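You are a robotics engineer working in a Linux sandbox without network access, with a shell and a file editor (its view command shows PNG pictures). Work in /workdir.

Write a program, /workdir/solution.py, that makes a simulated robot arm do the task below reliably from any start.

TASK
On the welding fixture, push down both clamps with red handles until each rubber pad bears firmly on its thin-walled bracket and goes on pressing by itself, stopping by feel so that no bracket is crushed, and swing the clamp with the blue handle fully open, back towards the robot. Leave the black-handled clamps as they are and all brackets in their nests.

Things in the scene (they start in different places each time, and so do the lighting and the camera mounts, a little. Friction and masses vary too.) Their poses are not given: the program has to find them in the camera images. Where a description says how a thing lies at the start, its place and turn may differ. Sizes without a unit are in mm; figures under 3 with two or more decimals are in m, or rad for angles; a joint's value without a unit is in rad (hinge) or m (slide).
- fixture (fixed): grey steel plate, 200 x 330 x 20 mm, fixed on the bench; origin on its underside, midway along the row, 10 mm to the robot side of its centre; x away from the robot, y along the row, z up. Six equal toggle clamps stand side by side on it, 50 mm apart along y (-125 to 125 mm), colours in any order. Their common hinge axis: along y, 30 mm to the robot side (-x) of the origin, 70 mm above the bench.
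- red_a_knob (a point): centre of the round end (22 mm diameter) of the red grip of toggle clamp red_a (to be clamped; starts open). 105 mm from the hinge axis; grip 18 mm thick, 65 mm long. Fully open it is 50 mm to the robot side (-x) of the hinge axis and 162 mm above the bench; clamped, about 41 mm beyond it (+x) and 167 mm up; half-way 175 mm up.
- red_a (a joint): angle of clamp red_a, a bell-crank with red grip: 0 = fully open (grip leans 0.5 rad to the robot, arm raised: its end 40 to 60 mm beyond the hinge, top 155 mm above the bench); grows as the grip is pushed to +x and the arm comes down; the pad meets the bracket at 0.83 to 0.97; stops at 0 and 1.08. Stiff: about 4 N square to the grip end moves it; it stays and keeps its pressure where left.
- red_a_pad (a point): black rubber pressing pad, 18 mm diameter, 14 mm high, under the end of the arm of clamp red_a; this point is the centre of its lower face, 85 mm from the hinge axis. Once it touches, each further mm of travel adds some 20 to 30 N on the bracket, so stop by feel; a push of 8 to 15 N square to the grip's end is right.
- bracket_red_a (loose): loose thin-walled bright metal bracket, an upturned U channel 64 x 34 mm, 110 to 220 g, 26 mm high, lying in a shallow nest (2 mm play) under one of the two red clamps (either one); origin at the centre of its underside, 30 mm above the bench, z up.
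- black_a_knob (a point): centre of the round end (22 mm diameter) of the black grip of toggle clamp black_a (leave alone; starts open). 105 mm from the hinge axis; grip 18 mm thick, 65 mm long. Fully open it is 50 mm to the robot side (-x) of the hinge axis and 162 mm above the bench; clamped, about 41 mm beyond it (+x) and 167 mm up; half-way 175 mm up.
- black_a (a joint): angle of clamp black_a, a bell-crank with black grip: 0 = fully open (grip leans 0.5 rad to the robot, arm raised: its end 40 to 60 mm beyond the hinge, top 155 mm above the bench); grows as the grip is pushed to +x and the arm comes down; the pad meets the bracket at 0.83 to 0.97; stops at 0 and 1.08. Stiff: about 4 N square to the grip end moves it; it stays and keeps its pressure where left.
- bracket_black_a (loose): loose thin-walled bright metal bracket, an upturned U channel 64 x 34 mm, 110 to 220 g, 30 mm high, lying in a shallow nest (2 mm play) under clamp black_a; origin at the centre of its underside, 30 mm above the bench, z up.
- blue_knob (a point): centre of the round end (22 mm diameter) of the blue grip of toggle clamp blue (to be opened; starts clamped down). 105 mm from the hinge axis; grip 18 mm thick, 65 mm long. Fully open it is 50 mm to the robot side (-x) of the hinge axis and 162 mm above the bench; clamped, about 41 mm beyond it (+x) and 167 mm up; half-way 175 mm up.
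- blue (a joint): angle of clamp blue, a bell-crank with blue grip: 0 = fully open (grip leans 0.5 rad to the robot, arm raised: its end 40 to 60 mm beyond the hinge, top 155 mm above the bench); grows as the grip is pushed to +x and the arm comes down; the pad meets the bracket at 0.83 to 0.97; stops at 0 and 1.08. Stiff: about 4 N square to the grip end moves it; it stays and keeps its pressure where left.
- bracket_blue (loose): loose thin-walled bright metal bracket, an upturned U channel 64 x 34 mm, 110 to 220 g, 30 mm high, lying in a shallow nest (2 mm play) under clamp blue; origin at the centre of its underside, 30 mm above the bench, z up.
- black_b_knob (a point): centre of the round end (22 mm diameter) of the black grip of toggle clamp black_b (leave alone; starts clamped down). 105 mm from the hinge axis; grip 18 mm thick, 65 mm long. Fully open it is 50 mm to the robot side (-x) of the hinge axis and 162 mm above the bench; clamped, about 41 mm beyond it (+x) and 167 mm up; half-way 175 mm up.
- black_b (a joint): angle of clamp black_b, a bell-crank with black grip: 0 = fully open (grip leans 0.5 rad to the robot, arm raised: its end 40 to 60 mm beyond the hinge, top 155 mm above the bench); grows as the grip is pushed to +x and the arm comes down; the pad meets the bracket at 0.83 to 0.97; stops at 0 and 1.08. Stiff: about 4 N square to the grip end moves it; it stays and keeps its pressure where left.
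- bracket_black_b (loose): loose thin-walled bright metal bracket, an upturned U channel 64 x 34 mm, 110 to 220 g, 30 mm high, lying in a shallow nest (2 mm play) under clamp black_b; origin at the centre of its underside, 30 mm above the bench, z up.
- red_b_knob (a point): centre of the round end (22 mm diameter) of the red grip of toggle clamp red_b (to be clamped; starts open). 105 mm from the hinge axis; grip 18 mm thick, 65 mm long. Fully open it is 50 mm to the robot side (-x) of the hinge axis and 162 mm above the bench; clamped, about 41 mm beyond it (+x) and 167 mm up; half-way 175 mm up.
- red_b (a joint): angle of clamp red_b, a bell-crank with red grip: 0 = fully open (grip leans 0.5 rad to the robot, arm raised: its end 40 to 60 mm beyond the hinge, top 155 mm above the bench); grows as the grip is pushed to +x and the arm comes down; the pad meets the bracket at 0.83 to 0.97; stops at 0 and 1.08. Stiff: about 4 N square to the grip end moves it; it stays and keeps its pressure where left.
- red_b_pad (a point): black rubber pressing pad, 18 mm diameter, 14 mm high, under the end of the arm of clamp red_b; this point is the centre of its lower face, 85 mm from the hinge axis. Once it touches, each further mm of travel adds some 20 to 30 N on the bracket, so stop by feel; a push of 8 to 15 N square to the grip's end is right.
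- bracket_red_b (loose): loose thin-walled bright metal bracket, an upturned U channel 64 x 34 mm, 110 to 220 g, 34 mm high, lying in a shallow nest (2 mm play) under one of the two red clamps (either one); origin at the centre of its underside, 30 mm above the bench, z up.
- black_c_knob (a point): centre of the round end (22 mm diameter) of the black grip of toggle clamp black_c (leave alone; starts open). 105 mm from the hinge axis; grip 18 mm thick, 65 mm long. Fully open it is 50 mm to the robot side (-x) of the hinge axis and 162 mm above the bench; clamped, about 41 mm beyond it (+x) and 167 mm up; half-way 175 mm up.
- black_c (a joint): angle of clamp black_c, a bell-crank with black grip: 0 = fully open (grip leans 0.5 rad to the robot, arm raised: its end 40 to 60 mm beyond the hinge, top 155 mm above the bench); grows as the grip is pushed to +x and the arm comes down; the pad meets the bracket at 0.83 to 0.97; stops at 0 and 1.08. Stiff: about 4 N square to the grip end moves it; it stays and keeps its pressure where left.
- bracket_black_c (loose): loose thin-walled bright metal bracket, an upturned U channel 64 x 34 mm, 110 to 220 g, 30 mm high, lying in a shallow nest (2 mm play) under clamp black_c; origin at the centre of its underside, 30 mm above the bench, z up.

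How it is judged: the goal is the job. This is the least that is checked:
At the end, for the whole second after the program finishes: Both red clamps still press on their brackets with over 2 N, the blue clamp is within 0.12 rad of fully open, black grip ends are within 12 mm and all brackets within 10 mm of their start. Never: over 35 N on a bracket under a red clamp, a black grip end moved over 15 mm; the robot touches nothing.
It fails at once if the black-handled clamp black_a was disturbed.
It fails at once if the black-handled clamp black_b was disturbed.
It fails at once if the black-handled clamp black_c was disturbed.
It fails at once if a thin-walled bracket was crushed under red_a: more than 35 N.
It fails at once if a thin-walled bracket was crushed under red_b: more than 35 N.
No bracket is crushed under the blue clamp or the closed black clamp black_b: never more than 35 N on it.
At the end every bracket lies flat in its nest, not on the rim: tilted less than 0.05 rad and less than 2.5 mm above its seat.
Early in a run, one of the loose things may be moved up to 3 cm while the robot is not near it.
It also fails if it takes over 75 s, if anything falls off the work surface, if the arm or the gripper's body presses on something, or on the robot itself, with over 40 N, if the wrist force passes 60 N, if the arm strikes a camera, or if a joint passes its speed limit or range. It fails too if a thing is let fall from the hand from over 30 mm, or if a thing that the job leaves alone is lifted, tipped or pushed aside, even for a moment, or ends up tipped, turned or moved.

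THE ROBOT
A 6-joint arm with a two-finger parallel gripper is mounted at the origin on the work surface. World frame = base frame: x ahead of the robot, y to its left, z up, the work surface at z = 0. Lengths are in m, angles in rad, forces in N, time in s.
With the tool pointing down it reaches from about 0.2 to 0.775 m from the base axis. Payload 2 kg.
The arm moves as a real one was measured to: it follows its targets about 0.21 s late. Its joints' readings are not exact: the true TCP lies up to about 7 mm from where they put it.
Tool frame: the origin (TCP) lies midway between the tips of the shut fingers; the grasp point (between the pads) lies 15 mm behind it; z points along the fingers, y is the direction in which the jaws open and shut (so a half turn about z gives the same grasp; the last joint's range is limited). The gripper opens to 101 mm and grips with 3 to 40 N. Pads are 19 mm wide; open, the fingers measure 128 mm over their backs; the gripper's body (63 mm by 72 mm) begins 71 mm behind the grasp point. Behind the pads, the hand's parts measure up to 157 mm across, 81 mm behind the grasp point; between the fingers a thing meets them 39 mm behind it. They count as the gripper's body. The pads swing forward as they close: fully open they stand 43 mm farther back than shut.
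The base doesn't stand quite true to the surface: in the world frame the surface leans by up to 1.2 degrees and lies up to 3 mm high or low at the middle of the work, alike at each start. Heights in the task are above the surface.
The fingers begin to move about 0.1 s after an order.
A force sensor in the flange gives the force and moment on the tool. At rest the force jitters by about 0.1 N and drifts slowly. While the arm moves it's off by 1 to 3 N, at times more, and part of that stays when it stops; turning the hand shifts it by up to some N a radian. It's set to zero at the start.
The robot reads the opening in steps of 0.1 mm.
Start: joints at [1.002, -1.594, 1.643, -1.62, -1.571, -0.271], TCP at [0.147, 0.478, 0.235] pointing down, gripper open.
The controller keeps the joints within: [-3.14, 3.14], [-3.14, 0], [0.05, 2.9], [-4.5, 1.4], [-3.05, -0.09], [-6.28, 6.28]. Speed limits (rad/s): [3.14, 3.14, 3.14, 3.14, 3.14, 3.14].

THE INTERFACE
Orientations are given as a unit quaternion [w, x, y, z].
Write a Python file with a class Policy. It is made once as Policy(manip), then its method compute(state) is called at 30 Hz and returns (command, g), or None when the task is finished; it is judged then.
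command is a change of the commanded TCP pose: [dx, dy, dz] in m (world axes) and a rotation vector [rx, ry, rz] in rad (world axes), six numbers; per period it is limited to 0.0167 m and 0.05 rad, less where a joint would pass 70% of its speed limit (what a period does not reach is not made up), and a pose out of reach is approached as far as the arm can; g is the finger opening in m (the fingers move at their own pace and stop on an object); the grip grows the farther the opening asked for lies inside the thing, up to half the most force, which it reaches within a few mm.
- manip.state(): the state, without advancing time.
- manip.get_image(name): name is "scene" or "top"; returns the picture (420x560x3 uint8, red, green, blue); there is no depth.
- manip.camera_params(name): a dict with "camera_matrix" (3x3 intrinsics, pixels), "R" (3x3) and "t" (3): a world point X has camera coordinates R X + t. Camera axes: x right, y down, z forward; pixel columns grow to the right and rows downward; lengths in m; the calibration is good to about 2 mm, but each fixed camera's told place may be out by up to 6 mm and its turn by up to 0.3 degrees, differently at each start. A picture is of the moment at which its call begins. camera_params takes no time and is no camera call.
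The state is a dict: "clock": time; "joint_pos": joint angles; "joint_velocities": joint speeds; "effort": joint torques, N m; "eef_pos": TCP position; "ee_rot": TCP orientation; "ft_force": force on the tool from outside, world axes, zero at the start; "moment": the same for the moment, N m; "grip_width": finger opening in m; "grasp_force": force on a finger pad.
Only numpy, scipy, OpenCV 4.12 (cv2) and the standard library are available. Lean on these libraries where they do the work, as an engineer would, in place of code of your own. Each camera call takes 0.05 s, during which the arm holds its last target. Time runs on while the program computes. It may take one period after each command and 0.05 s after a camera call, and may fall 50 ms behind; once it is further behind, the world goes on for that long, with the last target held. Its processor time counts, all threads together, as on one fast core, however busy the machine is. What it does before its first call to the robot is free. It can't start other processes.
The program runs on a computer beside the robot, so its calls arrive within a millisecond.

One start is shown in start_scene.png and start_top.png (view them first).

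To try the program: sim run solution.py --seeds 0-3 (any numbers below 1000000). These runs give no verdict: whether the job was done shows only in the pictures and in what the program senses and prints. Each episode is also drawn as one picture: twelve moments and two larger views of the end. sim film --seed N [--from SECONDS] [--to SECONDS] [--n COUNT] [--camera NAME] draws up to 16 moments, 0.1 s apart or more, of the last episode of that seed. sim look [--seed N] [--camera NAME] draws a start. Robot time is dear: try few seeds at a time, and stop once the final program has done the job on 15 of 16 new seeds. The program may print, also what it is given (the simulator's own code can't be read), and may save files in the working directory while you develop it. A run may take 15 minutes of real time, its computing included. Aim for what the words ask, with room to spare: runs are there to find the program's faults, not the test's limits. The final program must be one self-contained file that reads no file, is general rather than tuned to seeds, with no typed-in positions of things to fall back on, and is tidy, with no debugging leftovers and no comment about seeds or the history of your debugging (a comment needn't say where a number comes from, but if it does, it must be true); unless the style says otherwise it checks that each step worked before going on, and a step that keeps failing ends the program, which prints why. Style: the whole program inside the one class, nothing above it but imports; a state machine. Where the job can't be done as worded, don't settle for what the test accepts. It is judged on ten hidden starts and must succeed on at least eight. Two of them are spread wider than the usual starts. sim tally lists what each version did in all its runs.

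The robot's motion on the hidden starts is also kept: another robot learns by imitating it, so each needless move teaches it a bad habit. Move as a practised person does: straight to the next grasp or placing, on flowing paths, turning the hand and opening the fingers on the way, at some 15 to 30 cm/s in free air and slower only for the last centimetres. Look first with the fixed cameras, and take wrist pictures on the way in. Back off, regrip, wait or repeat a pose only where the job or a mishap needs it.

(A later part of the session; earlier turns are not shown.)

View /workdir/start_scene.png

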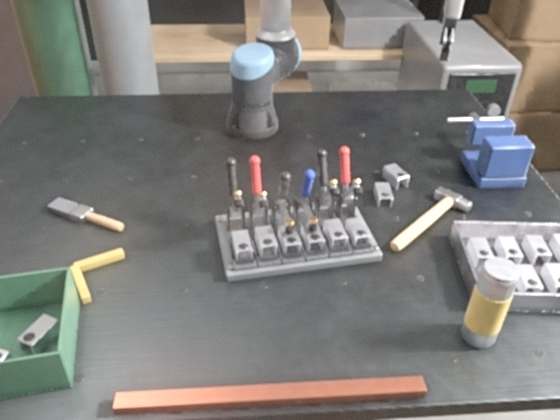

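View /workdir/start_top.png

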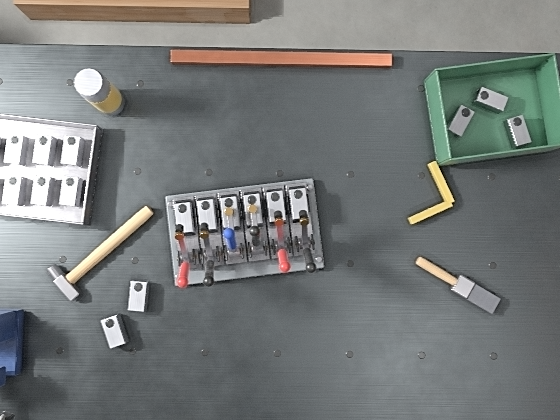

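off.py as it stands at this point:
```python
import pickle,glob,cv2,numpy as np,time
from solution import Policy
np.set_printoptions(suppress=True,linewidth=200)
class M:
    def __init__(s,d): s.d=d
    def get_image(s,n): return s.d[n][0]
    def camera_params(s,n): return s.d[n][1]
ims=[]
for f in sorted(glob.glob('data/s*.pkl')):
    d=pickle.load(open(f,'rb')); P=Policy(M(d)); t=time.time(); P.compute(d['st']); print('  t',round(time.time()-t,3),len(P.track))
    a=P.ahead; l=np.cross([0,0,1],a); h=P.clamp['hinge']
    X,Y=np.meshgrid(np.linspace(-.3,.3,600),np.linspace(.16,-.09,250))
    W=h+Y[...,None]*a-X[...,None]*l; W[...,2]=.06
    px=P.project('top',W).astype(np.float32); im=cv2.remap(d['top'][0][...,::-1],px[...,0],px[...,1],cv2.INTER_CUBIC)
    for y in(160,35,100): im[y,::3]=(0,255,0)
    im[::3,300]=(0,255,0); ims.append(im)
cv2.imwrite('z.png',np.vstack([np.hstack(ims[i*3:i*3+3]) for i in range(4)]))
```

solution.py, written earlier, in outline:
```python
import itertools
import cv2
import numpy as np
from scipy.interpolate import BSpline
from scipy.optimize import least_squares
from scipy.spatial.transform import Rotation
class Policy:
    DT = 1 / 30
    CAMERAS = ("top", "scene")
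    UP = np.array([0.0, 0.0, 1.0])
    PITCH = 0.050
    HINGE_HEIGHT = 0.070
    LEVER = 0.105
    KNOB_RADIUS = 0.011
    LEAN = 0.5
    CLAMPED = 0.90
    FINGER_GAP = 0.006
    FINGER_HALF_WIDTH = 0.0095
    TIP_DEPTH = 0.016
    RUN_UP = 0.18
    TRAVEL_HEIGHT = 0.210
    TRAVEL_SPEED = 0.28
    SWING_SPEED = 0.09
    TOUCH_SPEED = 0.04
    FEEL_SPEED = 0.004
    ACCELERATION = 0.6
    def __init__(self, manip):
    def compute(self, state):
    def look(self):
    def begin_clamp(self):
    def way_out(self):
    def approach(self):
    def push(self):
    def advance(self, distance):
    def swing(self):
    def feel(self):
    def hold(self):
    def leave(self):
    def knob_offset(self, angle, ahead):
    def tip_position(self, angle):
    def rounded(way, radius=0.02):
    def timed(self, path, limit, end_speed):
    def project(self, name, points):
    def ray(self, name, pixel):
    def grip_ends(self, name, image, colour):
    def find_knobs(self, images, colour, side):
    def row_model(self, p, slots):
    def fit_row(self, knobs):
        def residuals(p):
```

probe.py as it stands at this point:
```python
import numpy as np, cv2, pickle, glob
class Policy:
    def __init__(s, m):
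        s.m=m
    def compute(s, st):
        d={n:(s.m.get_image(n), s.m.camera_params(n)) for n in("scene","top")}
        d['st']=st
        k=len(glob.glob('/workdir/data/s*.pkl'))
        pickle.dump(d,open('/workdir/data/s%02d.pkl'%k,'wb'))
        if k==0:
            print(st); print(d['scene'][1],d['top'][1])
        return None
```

```bash
cd /workdir; cat > solution.py <<'E'
import itertools
from collections import deque
from types import SimpleNamespace

import cv2
import numpy as np
from scipy.interpolate import BSpline
from scipy.optimize import least_squares
from scipy.spatial.transform import Rotation


class Policy:
    """Closes the two red toggle clamps by feel and opens the blue one.

    The hand points down with its fingers almost shut and pushes each grip round its arc with
    the side of the fingertips. The order red, blue, red makes each stroke end on the side of
    the row where the next one begins.

    States:  look -> (approach -> swing -> feel [-> press]) for each clamp -> leave -> inspect
    A stroke that fails is tried again; if it keeps failing the hand leaves and the program
    ends, printing why. Units are m, rad, N and s.
    """

    DT = 1 / 30
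    UP = np.array([0.0, 0.0, 1.0])
    CAMERAS = ("top", "scene")
    MAX_LOOKS = 5
    MAX_ATTEMPTS = 3

    # The fixture.
    PITCH = 0.050
    HINGE_HEIGHT = 0.070
    LEVER = 0.105
    KNOB_RADIUS = 0.011
    UPRIGHT = 0.5               # clamp angle at which the grip stands vertical
    CLAMPED = 0.90
    AJAR = 0.08                 # typical angle of an open clamp at the start
    HINGE_DRAG = 4.0

    # The strokes: direction, angle from which to creep, creeping speed, where the stop may lie.
    STROKES = {
        "red": dict(sense=1, slow_at=0.76, creep=0.005, stop_range=(0.72, 1.06)),
        "blue": dict(sense=-1, slow_at=0.13, creep=0.010, stop_range=(-0.12, 0.16)),
    }

    # The hand.
    FINGER_GAP = 0.006          # the slot between the fingers cradles the knob
    FINGER_HALF_WIDTH = 0.0095
    TIP_DEPTH = 0.018           # of the fingertips below the knob's centre
    RUN_UP = 0.18               # angle behind the grip at which the fingers come down
    TRAVEL_HEIGHT = 0.208

    # Motion.
    TRAVEL_SPEED = 0.28
    TOUCH_SPEED = 0.045
    SWING_SPEED = 0.09
    TRAVEL_ACCELERATION = 0.6
    SWING_ACCELERATION = 0.25
    MAX_STEP = 0.016
    LAG = 0.22

    # Forces square to the grip.
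    TOUCH_FORCE = 2.2
    STOP_RISE = 2.0             # above the hinge's drag: the stop has been met
    PRESS_RISE = 8.0            # above the hinge's drag: the pad bears firmly
    BLOCKED_FORCE = 12.0
    STIFFNESS = 10000.0         # of arm, finger and pad together, N/m

    def __init__(self, manip):
        self.manip = manip
        self.cameras = {name: manip.camera_params(name) for name in self.CAMERAS}
        self.forces = deque(maxlen=8)
        self.commanded = None
        self.clamp = None
        self.failure = None
        self.enter(self.look)

    def compute(self, state):
        if self.commanded is None:
            self.commanded = self.position = np.array(state["eef_pos"], float)
            self.rotation = Rotation.from_quat(state["ee_rot"], scalar_first=True)
        self.state = state
        self.forces.append(np.array(state["ft_force"], float))
        rotation = self.rotation
        self.ticks += 1
        self.phase()
        if self.phase is None:
            print(f"Gave up: {self.failure}." if self.failure else "Red clamps closed, blue clamp open.")
            return None
        step = self.position - self.commanded
        step *= self.MAX_STEP / max(np.linalg.norm(step), self.MAX_STEP)
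        self.commanded = self.commanded + step
        return np.r_[step, (self.rotation * rotation.inv()).as_rotvec()], self.FINGER_GAP

    # ---------------------------------------------------------------- states

    def look(self):
        """Find the row of clamps with the fixed cameras."""
        self.clamps = self.locate()
        if self.clamps:
            self.next_clamp()
        elif self.ticks >= self.MAX_LOOKS:
            self.failure = "the cameras show no row with two red grips and a blue one"
            self.enter(None)

    def approach(self):
        """Travel over the grips, turning the hand on the way, and come down behind the knob."""
        self.position = self.track[self.ticks - 1]
        u = min(1.0, self.ticks / self.turn_ticks)
        self.rotation = (self.hand * self.turn_from.inv()) ** (u * u * (3 - 2 * u)) * self.turn_from
        if self.ticks == len(self.track):
            self.tare = np.median(self.forces, axis=0)
            self.speed = self.TOUCH_SPEED
            self.touched = False
            self.ticks_untouched = 0
            self.side_force = 0.0
            self.enter(self.swing)

    def swing(self):
        """Meet the knob, carry it round its arc and slow down short of the stop."""
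        clamp = self.clamp
        if self.slipped():
            return self.retry("the fingers slipped off the grip")
        if np.linalg.norm(self.forces[-1] - self.tare) > 2 * self.BLOCKED_FORCE:
            self.advance(-self.speed * self.LAG)
            return self.retry("the fingers ran into something")
        left = clamp.sense * (clamp.slow_at - self.angle) * self.LEVER + clamp.offset
        if left <= 0 or self.push() > self.BLOCKED_FORCE:
            self.pushes = deque(maxlen=20)
            self.enter(self.feel)
            return self.feel()
        self.speed = min(self.SWING_SPEED if self.touched else self.TOUCH_SPEED,
                         self.speed + self.SWING_ACCELERATION * self.DT,
                         np.sqrt(clamp.creep ** 2 + 2 * self.SWING_ACCELERATION * left))
        self.advance(self.speed * self.DT)

    def feel(self):
        """Creep on until the push rises above the drag of the hinge."""
        clamp = self.clamp
        if self.slipped():
            return self.retry("the fingers slipped off the grip")
        push = self.push()
        self.pushes.append(push)
        drag = np.clip(np.median(self.pushes), self.HINGE_DRAG - 1, self.HINGE_DRAG + 3)
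        angle = self.angle - clamp.sense * (clamp.offset + self.speed * self.LAG) / self.LEVER
        low, high = clamp.stop_range
        if push > drag + self.STOP_RISE:
            # The arm trails its target: take back the travel it has yet to make.
            self.advance(-self.speed * self.LAG)
            if not low < angle < high:
                self.retry(f"it was blocked at {angle:.2f} rad")
            elif clamp.colour == "red":
                self.target = drag + self.PRESS_RISE
                self.stop_angle = self.angle
                self.pushes = deque(maxlen=4)
                self.enter(self.press)
            else:
                self.finish_clamp()
        elif angle > high if clamp.sense > 0 else angle < low:
            self.retry("no stop was felt")
        else:
            self.speed = clamp.creep
            self.advance(self.speed * self.DT)

    def press(self):
        """Build the push up until the pad bears firmly on the bracket."""
        self.pushes.append(self.push())
        if len(self.pushes) == self.pushes.maxlen and min(self.pushes) > self.target - 1.5:
            self.finish_clamp()
        elif self.ticks * self.DT > 4 or (self.angle - self.stop_angle) * self.LEVER > 0.004:
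            self.retry("the pad did not take up the pressure")
        else:
            shortfall = (self.target - self.pushes[-1]) / self.STIFFNESS
            self.advance(shortfall * self.DT / (1.5 * self.LAG))

    def leave(self):
        """Lift the fingers clear of the grips."""
        self.position = self.track[min(self.ticks, len(self.track)) - 1]
        if self.ticks >= len(self.track) + self.LAG / self.DT:
            self.enter(None if self.failure else self.inspect)

    def inspect(self):
        """Confirm in the scene camera that every grip has stayed where it was pushed."""
        image = self.picture("scene")
        for clamp in self.clamps:
            goal = self.CLAMPED if clamp.colour == "red" else 0.0
            knob = clamp.hinge + self.knob_offset(goal, self.ahead)
            pixel = self.project("scene", knob) + self.scene_shift
            mask = self.colour_map(image, clamp.colour)[1]
            if cv2.getRectSubPix(mask, (13, 13), tuple(pixel), patchType=cv2.CV_32F).mean() < 0.1:
                clamp.done = False
                clamp.trouble = "its grip is not seen at the end of its swing"
        if all(clamp.done for clamp in self.clamps):
            self.enter(None)
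        else:
            self.next_clamp()

    # ---------------------------------------------------------------- transitions

    def enter(self, phase):
        self.phase = phase
        self.ticks = 0

    def finish_clamp(self):
        self.clamp.done = True
        self.next_clamp()

    def retry(self, reason):
        """Have another go at this clamp, nearer to the knob if it pushed the fingers aside."""
        clamp = self.clamp
        clamp.trouble = reason
        print(f"Attempt {clamp.attempts} at a {clamp.colour} clamp failed: {reason}.")
        if abs(self.side_force) > 1.5:
            clamp.sidestep = np.clip(clamp.sidestep - 0.005 * np.sign(self.side_force), -0.01, 0.01)
        self.next_clamp()

    def next_clamp(self):
        """Plan the way to the first clamp still to be done, or else the way out."""
        way = [self.position]
        if self.clamp:
            clear = self.position - 0.006 * self.clamp.sense * self.ahead
            way += [clear, np.r_[clear[:2], self.TRAVEL_HEIGHT]]
        clamp = self.clamp = next((clamp for clamp in self.clamps if not clamp.done), None)
        if clamp and clamp.attempts >= self.MAX_ATTEMPTS:
            self.failure = f"a {clamp.colour} clamp failed {clamp.attempts} times, {clamp.trouble}"
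        if clamp is None or self.failure:
            way.append(way[-1] + 0.02 * self.UP)
            self.track = self.plan(way, 0.0) if len(way) > 2 else [self.position]
            return self.enter(self.leave)
        clamp.attempts += 1
        behind = self.tip_position(clamp.angle - clamp.sense * self.RUN_UP)
        above = np.r_[behind[:2], self.TRAVEL_HEIGHT]
        self.angle = clamp.angle - clamp.sense * self.RUN_UP * 2 / 3
        self.track = self.plan(way + [above, behind, self.tip_position(self.angle)], self.TOUCH_SPEED)
        self.turn_from = self.rotation
        self.turn_ticks = 1 + np.argmin(np.linalg.norm(self.track - above, axis=1))
        self.enter(self.approach)

    # ---------------------------------------------------------------- touch

    def push(self):
        """The force with which the fingers push square to the grip."""
        lean = self.angle - self.UPRIGHT
        square = self.clamp.sense * (np.cos(lean) * self.ahead - np.sin(lean) * self.UP)
        return (self.tare - self.forces[-1]) @ square

    def slipped(self):
        """Follow the contact with the grip; true once it has been made and lost again.

        Where the knob is first met tells how far camera and arm disagree along the stroke.
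        """
        clamp = self.clamp
        if self.push() > self.TOUCH_FORCE or self.state["grasp_force"] > 0.4:
            if not self.touched and clamp.attempts == 1:
                late = clamp.sense * (self.state["eef_pos"] - self.tip_position(clamp.angle)) @ self.ahead
                clamp.offset = late if abs(late) < 0.012 else 0.0
            self.touched = True
            self.ticks_untouched = 0
            self.side_force += 0.2 * ((self.forces[-1] - self.tare) @ self.left - self.side_force)
        elif self.touched:
            self.ticks_untouched += 1
        return self.ticks_untouched * self.DT > 0.5

    # ---------------------------------------------------------------- motion

    def knob_offset(self, angle, ahead):
        """From the hinge to the centre of the knob."""
        lean = np.asarray(angle)[..., None] - self.UPRIGHT
        return self.LEVER * (np.sin(lean) * ahead + np.cos(lean) * self.UP)

    def tip_position(self, angle):
        """The TCP position that holds the present clamp at this angle.

        While the knob climbs, the fingers climb a little faster, so that their friction helps
        it round and does not drag it down against the hinge.
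        """
        clamp = self.clamp
        climb_left = np.clip(clamp.sense * (self.UPRIGHT - angle) - 0.05, 0, 0.45)
        depth = self.TIP_DEPTH + 0.020 * climb_left
        reach = clamp.sense * (self.KNOB_RADIUS + self.FINGER_HALF_WIDTH)
        knob = clamp.hinge + self.knob_offset(angle, self.ahead)
        return knob - reach * self.ahead - depth * self.UP + clamp.sidestep * self.left

    def advance(self, distance):
        self.angle += self.clamp.sense * distance / self.LEVER
        self.position = self.tip_position(self.angle)

    def plan(self, way, end_speed, blend=0.04):
        """One position per period along the waypoints, with rounded corners, starting from rest."""
        points = [way[0]]
        for a, b in zip(way, way[1:]):
            share = blend / max(np.linalg.norm(b - a), 1e-6)
            if share < 0.5:
                points += [a + share * (b - a), b - share * (b - a)]
            points.append(b)
        spans = len(points) - 2
        knots = np.r_[0, 0, np.arange(spans + 1), spans, spans]
        path = BSpline(knots, np.array(points), 2)(np.linspace(0, spans, 40 * spans))

        steps = np.diff(path, axis=0)
        lengths = np.linalg.norm(steps, axis=1) + 1e-9
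        bends = np.linalg.norm(np.diff(steps / lengths[:, None], axis=0), axis=1) / lengths[1:]
        caps = np.r_[0, 2 * self.TRAVEL_ACCELERATION / (bends + 1e-9), end_speed ** 2]
        caps = np.minimum(caps, self.TRAVEL_SPEED ** 2)
        gain = 2 * self.TRAVEL_ACCELERATION * np.r_[0, np.cumsum(lengths)]
        speeding_up = np.minimum.accumulate(caps - gain) + gain
        slowing_down = np.minimum.accumulate((caps + gain)[::-1])[::-1] - gain
        speeds = np.sqrt(np.maximum(np.minimum(speeding_up, slowing_down), 0))
        times = np.r_[0, np.cumsum(2 * lengths / (speeds[1:] + speeds[:-1]))]
        ticks = np.linspace(0, times[-1], int(times[-1] / self.DT) + 2)[1:]
        return np.column_stack([np.interp(ticks, times, axis) for axis in path.T])

    # ---------------------------------------------------------------- vision

    def project(self, name, points):
        camera = self.cameras[name]
        p = (points @ camera["R"].T + camera["t"]) @ camera["camera_matrix"].T
        return p[..., :2] / p[..., 2:]

    def at_knob_height(self, name, pixel):
        """The point at the height of the knobs that a pixel shows, and its depth."""
        camera = self.cameras[name]
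        origin = -camera["R"].T @ camera["t"]
        direction = camera["R"].T @ np.linalg.solve(camera["camera_matrix"], np.r_[pixel, 1.0])
        height = self.HINGE_HEIGHT + self.LEVER * np.cos(self.CLAMPED - self.UPRIGHT)
        depth = (height - origin[2]) / direction[2]
        return origin + depth * direction, depth

    def picture(self, name):
        """A smoothed picture, its colours balanced on the grey bench."""
        image = cv2.GaussianBlur(self.manip.get_image(name).astype(np.float32), (0, 0), 0.6)
        grey = np.median(image[120:320:4, 120:440:4], axis=(0, 1)) + 1
        return image * (grey.mean() / grey)

    @staticmethod
    def colour_map(image, colour):
        """How red (not orange) or blue (not cyan) each pixel is, and the mask of clear cases."""
        r, g, b = cv2.split(image)
        if colour == "red":
            chroma, level = r - np.maximum(g, b) - 1.5 * np.maximum(g - b, 0), r
        else:
            chroma, level = b - (r + g) / 2 - np.maximum(g - r - 0.4 * (b - r), 0), b
        return chroma, (chroma > 0.2 * (level + 20)).astype(np.uint8)

    def grip_ends(self, name, image, colour):
        """For each grip-sized patch of a colour, the pixel of a knob at either end of it."""
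        chroma, mask = self.colour_map(image, colour)
        count, labels, stats, _ = cv2.connectedComponentsWithStats(mask)
        grips = []
        for label in range(1, count):
            x, y, w, h, area = stats[label]
            if not 50 < area < 900 or max(w, h) > 70:
                continue
            corner = np.maximum([x - 4, y - 4], 0)
            window = np.s_[corner[1]:y + h + 4, corner[0]:x + w + 4]
            blob = labels[window] == label
            patch = chroma[window] * cv2.dilate(blob.astype(np.uint8), np.ones((5, 5)))
            fine = cv2.resize(patch, None, fx=4, fy=4) > 0.5 * np.percentile(patch[blob], 60)
            contours, _ = cv2.findContours(fine.astype(np.uint8), cv2.RETR_EXTERNAL, cv2.CHAIN_APPROX_NONE)
            outline = (max(contours, key=cv2.contourArea)[:, 0] + 0.5) / 4 - 0.5 + corner
            m = cv2.moments(outline.astype(np.float32))
            if m["m00"] < 30:
                continue
            middle = np.array([m["m10"], m["m01"]]) / m["m00"]
            slant = 0.5 * np.arctan2(2 * m["mu11"], m["mu20"] - m["mu02"])
            axis = np.array([np.cos(slant), np.sin(slant)])
            depth = self.at_knob_height(name, middle)[1]
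            radius = self.KNOB_RADIUS * self.cameras[name]["camera_matrix"][0, 0] / abs(depth)
            along = (outline - middle) @ axis
            grips.append([middle + axis * (along.max() - radius), middle + axis * (along.min() + radius)])
        return grips

    def find_knobs(self, images, colour):
        """Candidate knobs: a rough position and a pixel in each camera (NaN if hidden in one)."""
        top, scene = (self.grip_ends(name, images[name], colour) for name in self.CAMERAS)
        upper_ends = [min(ends, key=lambda pixel: pixel[1]) for ends in scene]
        sense = self.STROKES[colour]["sense"]
        knobs = []
        for ends in top:
            # A grip leans against the direction in which it has to be pushed.
            pixel = min(ends, key=lambda end: sense * self.at_knob_height("top", end)[0][0])
            point = self.at_knob_height("top", pixel)[0]
            expected = self.project("scene", point)
            matches = [end for end in upper_ends if np.linalg.norm(end - expected) < 12]
            match = min(matches, key=lambda end: np.linalg.norm(end - expected), default=[np.nan] * 2)
            knobs.append((point, np.array([pixel, match])))
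        return knobs

    def row_model(self, p, slots):
        """Direction away from the robot, hinges and knobs of the blue and the two red clamps.

        p holds the blue hinge (3), the row's turn, the clamp angles (3), the bench's slope (2)
        and each camera's calibration error in pixels (4).
        """
        ahead = np.array([np.cos(p[3]), np.sin(p[3]), 0.0])
        hinges = p[:3] + self.PITCH * np.outer(slots, np.cross(self.UP, ahead))
        knobs = hinges + self.knob_offset(p[4:7], ahead)
        for points in (hinges, knobs):
            points[:, 2] += (points[:, :2] - p[:2]) @ p[7:9]
        return ahead, hinges, knobs

    def fit_row(self, knobs):
        """Fit the row to a blue and two red knobs: (cost, parameters, slots), or None."""
        points, pixels = (np.array(part) for part in zip(*knobs))
        turns = np.linspace(-1.2, 1.2, 241)
        spans = (points[1:] - points[0])[:, :2].T
        along = np.c_[np.cos(turns), np.sin(turns)] @ spans
        across = np.c_[-np.sin(turns), np.cos(turns)] @ spans / self.PITCH
        stagger = self.LEVER * (np.sin(self.AJAR - self.UPRIGHT) - np.sin(self.CLAMPED - self.UPRIGHT))
        misfit = (((across - across.round()) * self.PITCH / 0.002) ** 2
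                  + ((along - stagger) / 0.010) ** 2).sum(axis=1)
        best = np.argmin(misfit)
        slots = np.r_[0, across[best].round()]
        if misfit[best] > 25 or len(set(slots)) < 3 or np.ptp(slots) > 5:
            return None

        prior = np.r_[self.HINGE_HEIGHT, self.CLAMPED, self.AJAR, self.AJAR, np.zeros(6)]
        spread = np.r_[0.0015, 0.008, 0.08, 0.08, 0.012, 0.012, np.full(4, 1.6)]

        def residuals(p):
            model = self.row_model(p, slots)[2]
            expected = np.stack([self.project(name, model) for name in self.CAMERAS], axis=1)
            errors = np.nan_to_num((expected + p[9:].reshape(2, 2) - pixels) / [[0.4], [0.6]], nan=2.0)
            return np.r_[errors.ravel(), (np.r_[p[2], p[4:]] - prior) / spread]

        guess = np.r_[points[0, :2], prior[0], turns[best], prior[1:]]
        fit = least_squares(residuals, guess, loss="soft_l1", f_scale=2.0, x_scale="jac", ftol=1e-4)
        return (fit.cost, fit.x, slots) if fit.cost < 50 else None

    def locate(self):
        """The three clamps in working order, or an empty list if they are not found."""
        images = {name: self.picture(name) for name in self.CAMERAS}
        reds, blues = self.find_knobs(images, "red"), self.find_knobs(images, "blue")
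        fits = [self.fit_row((blue, *pair)) for blue in blues for pair in itertools.combinations(reds, 2)]
        if not any(fits):
            return []
        _, p, slots = min(filter(None, fits), key=lambda fit: fit[0])
        self.ahead, hinges, _ = self.row_model(p, slots)
        self.left = np.cross(self.UP, self.ahead)
        self.hand = Rotation.from_euler("xz", [np.pi, p[3]])
        self.scene_shift = p[11:13]
        blue, *reds = (
            SimpleNamespace(colour=colour, hinge=hinge, angle=angle, offset=0.0, sidestep=0.0,
                            attempts=0, done=False, trouble=None, **self.STROKES[colour])
            for colour, hinge, angle in zip(("blue", "red", "red"), hinges, p[4:7]))
        near, far = sorted(reds, key=lambda clamp: np.linalg.norm(clamp.hinge - self.position))
        return [near, blue, far]
E
sim run probe.py --seeds 100-127 | tail -1
cat > off.py <<'E'
import pickle,glob,cv2,numpy as np,time
from solution import Policy
np.set_printoptions(suppress=True,linewidth=200,precision=3)
class M:
    def __init__(s,d): s.d=d
    def get_image(s,n): return s.d[n][0]
    def camera_params(s,n): return s.d[n][1]
class Q(Policy):
    def fit_row(s,k):
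        r=super().fit_row(k)
        if r: print('%.1f'%r[0],r[1],r[2],int(np.isnan([x[1] for x in k]).sum()),end=' | ')
        return r
ims=[]
for f in sorted(glob.glob('data/s*.pkl')):
    d=pickle.load(open(f,'rb')); P=Q(M(d)); t=time.time(); P.compute(d['st']); print('t',round(time.time()-t,3),len(P.track))
    a=P.ahead; l=np.cross([0,0,1],a); h=P.clamp.hinge
    X,Y=np.meshgrid(np.linspace(-.3,.3,400),np.linspace(.16,-.09,167))
    W=h+Y[...,None]*a-X[...,None]*l; W[...,2]=.06
    px=P.project('top',W).astype(np.float32); im=cv2.remap(d['top'][0][...,::-1],px[...,0],px[...,1],cv2.INTER_CUBIC)
    for y in(107,23): im[y,::3]=(0,255,0)
    im[::3,200]=(0,255,0); ims.append(im)
cv2.imwrite('z.png',np.vstack([np.hstack(ims[i*4:i*4+4]) for i in range(len(ims)//4)]))
E
python3 off.py
```

View /workdir/z.png

```text
28 run
3.7 [ 0.597  0.167  0.07  -0.046  0.896  0.072  0.036  0.012  0.012  0.516 -0.74   0.594 -0.148] [ 0. -2. -4.] 0 | t 0.128 84
7.5 [ 0.586 -0.104  0.071  0.026  0.894  0.158  0.162  0.012  0.004 -0.237 -2.021 -0.325 -3.325] [ 0. -1.  2.] 0 | t 0.131 89
2.6 [ 0.523  0.187  0.07   0.36   0.899  0.064  0.025  0.002  0.007 -1.954  0.342 -2.043  1.425] [ 0. -2. -1.] 0 | t 0.119 78
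2.7 [ 0.634 -0.162  0.07   0.151  0.897  0.138  0.065  0.008 -0.005  0.963 -1.018  0.585 -0.513] [0. 2. 4.] 0 | t 0.126 89
2.0 [ 0.502 -0.067  0.07  -0.549  0.896  0.12   0.154  0.003 -0.007 -0.874 -0.234 -0.93  -0.242] [0. 2. 1.] 0 | t 0.075 83
1.1 [ 0.45   0.165  0.07   0.488  0.898  0.125  0.098 -0.     0.01   0.236  0.049  0.24   0.354] [ 0. -4. -2.] 0 | t 0.111 81
4.3 [ 0.505  0.194  0.071  0.082  0.896  0.089  0.045  0.01   0.009 -0.035 -1.191 -0.161 -2.162] [ 0. -3. -1.] 0 | t 0.135 73
2.6 [ 0.551  0.002  0.07  -0.205  0.896  0.127  0.057  0.01   0.009  1.229 -0.778  1.112 -1.085] [ 0. -2. -3.] 0 | t 0.11 93
1.6 [ 0.517 -0.075  0.069 -0.274  0.899  0.071  0.054  0.001 -0.011  0.498  0.512  0.511  1.687] [0. 4. 3.] 0 | t 0.138 77
4.1 [ 0.561  0.141  0.07  -0.493  0.895  0.074  0.038  0.019  0.004 -0.929 -0.456 -0.937  0.426] [ 0. -1. -3.] 0 | t 0.12 75
5.3 [ 0.633  0.08   0.071 -0.523  0.894  0.137  0.139  0.017  0.003 -0.251 -1.674 -0.125 -1.474] [ 0. -1. -2.] 0 | t 0.122 85
2.5 [ 0.559 -0.159  0.07   0.131  0.897  0.145  0.155  0.005 -0.01   1.311 -0.178  1.205  0.169] [0. 3. 4.] 0 | t 0.125 83
2.7 [ 0.603 -0.084  0.07   0.283  0.895  0.065  0.121  0.013 -0.004  0.32  -0.152  0.211  0.541] [0. 1. 2.] 0 | t 0.118 89
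4.1 [ 0.564  0.194  0.07  -0.397  0.896  0.08   0.097  0.007 -0.004  2.754 -0.123  2.825 -0.796] [ 0.  1. -1.] 0 | t 0.124 70
4.8 [ 0.552 -0.019  0.071 -0.23   0.897  0.044  0.051  0.008  0.    -1.393 -1.59  -1.55  -1.51 ] [0. 5. 1.] 0 | t 0.113 73
5.3 [ 0.574  0.102  0.07   0.561  0.9    0.072  0.099 -0.002  0.001 -3.866  0.161 -4.063  0.861] [ 0. -1.  1.] 0 | t 0.131 79
2.3 [ 0.589  0.065  0.071 -0.23   0.896  0.092  0.071  0.007 -0.006  0.387 -1.121  0.391 -1.69 ] [0. 2. 1.] 0 | t 0.112 77
10.3 [ 0.596 -0.003  0.071  0.06   0.894  0.109  0.087  0.012  0.004 -2.691 -2.587 -3.193 -4.172] [ 0. -2.  3.] 0 | t 0.138 77
2.6 [ 0.544  0.036  0.069 -0.136  0.896  0.037  0.081  0.008 -0.011  0.197  0.591  0.313  1.68 ] [0. 2. 1.] 0 | t 0.159 76
1.9 [ 0.525 -0.148  0.069  0.017  0.898  0.077  0.111  0.005 -0.008  0.978  0.572  1.091  1.567] [0. 2. 4.] 0 | t 0.11 81
6.9 [ 0.569  0.216  0.07   0.129  0.897  0.079  0.131  0.005  0.013  3.865 -0.26   4.075 -0.921] [ 0. -5. -3.] 0 | t 0.115 84
2.7 [ 0.456 -0.152  0.071 -0.424  0.897  0.114  0.143  0.004 -0.003  1.157 -0.859  1.271 -1.882] [0. 2. 1.] 0 | t 0.091 87
7.9 [ 0.576  0.001  0.069 -0.469  0.894  0.035  0.117  0.011 -0.008  1.007  1.203  1.251  5.561] [ 0.  2. -2.] 0 | t 0.075 83
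1.9 [ 0.444 -0.215  0.07  -0.257  0.899  0.076  0.062  0.002 -0.004  1.578 -0.246  1.753  0.147] [0. 5. 3.] 0 | t 0.065 80
5.2 [ 0.489  0.063  0.07  -0.172  0.895  0.144  0.068  0.014  0.013 -0.656 -1.218 -0.673 -1.507] [ 0. -2. -3.] 0 | t 0.069 85
5.4 [ 0.55   0.062  0.07   0.263  0.894  0.069  0.13   0.009  0.015 -1.843 -0.216 -1.988  0.308] [ 0. -2. -1.] 0 | t 0.064 88
4.1 [ 0.559 -0.205  0.07   0.043  0.898  0.126  0.092  0.004  0.006  2.65  -0.346  2.905 -1.023] [0. 1. 5.] 0 | t 0.071 83
2.8 [ 0.545 -0.138  0.069 -0.639  0.898  0.077  0.037 -0.    -0.009 -1.963  0.606 -1.926  1.352] [0. 3. 2.] 0 | t 0.062 91
2.7 [ 0.531  0.23   0.07   0.287  0.896  0.045  0.103  0.005  0.016 -0.702 -0.332 -0.747 -0.083] [ 0. -3. -2.] 0 | t 0.136 78
4.7 [ 0.567 -0.005  0.07   0.117  0.894  0.095  0.079  0.013  0.007 -1.439 -0.941 -1.579 -0.504] [ 0. -2.  3.] 0 | t 0.085 75
4.8 [ 0.625  0.184  0.07  -0.374  0.895  0.047  0.07   0.017  0.005 -1.742 -1.134 -1.265  0.286] [ 0. -1. -5.] 0 | t 0.113 78
5.4 [ 0.594  0.018  0.071  0.335  0.896  0.072  0.046  0.008  0.01  -2.491 -1.255 -2.521 -1.656] [ 0. -2. -1.] 0 | t 0.129 96
1.6 [ 0.457 -0.232  0.07  -0.315  0.898  0.055  0.14  -0.    -0.011  1.109 -0.245  1.109  0.097] [0. 5. 4.] 0 | t 0.074 84
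4.2 [ 0.525  0.031  0.07  -0.108  0.896  0.142  0.029  0.008 -0.002  2.507  0.375  2.714  0.805] [ 0.  2. -1.] 0 | t 0.072 74
4.7 [0.589 0.032 0.069 0.27  0.894 0.099 0.097 0.011 0.011 0.866 0.704 0.87  2.323] [ 0. -2.  1.] 0 | t 0.068 83
2.0 [ 0.493  0.097  0.071  0.069  0.898  0.114  0.052  0.004  0.004 -0.457 -1.294 -0.545 -1.947] [ 0. -3. -2.] 0 | t 0.08 85
6.6 [ 0.577 -0.05   0.07  -0.005  0.895  0.085  0.099  0.012  0.004  2.275 -1.949  1.792 -2.16 ] [ 0.  4. -1.] 0 | t 0.088 76
1.9 [ 0.497  0.046  0.07  -0.185  0.896  0.057  0.064  0.011  0.006 -0.502  0.056 -0.492  0.854] [ 0. -1. -2.] 0 | t 0.069 83
2.6 [ 0.581  0.011  0.07   0.572  0.899  0.101  0.122 -0.001  0.002  2.285 -0.374  2.34  -0.694] [ 0. -1.  1.] 0 | t 0.064 86
3.4 [ 0.472 -0.046  0.071  0.197  0.896  0.056  0.104  0.007  0.009 -0.639 -1.132 -0.844 -2.242] [ 0. -2. -1.] 0 | t 0.077 93
```

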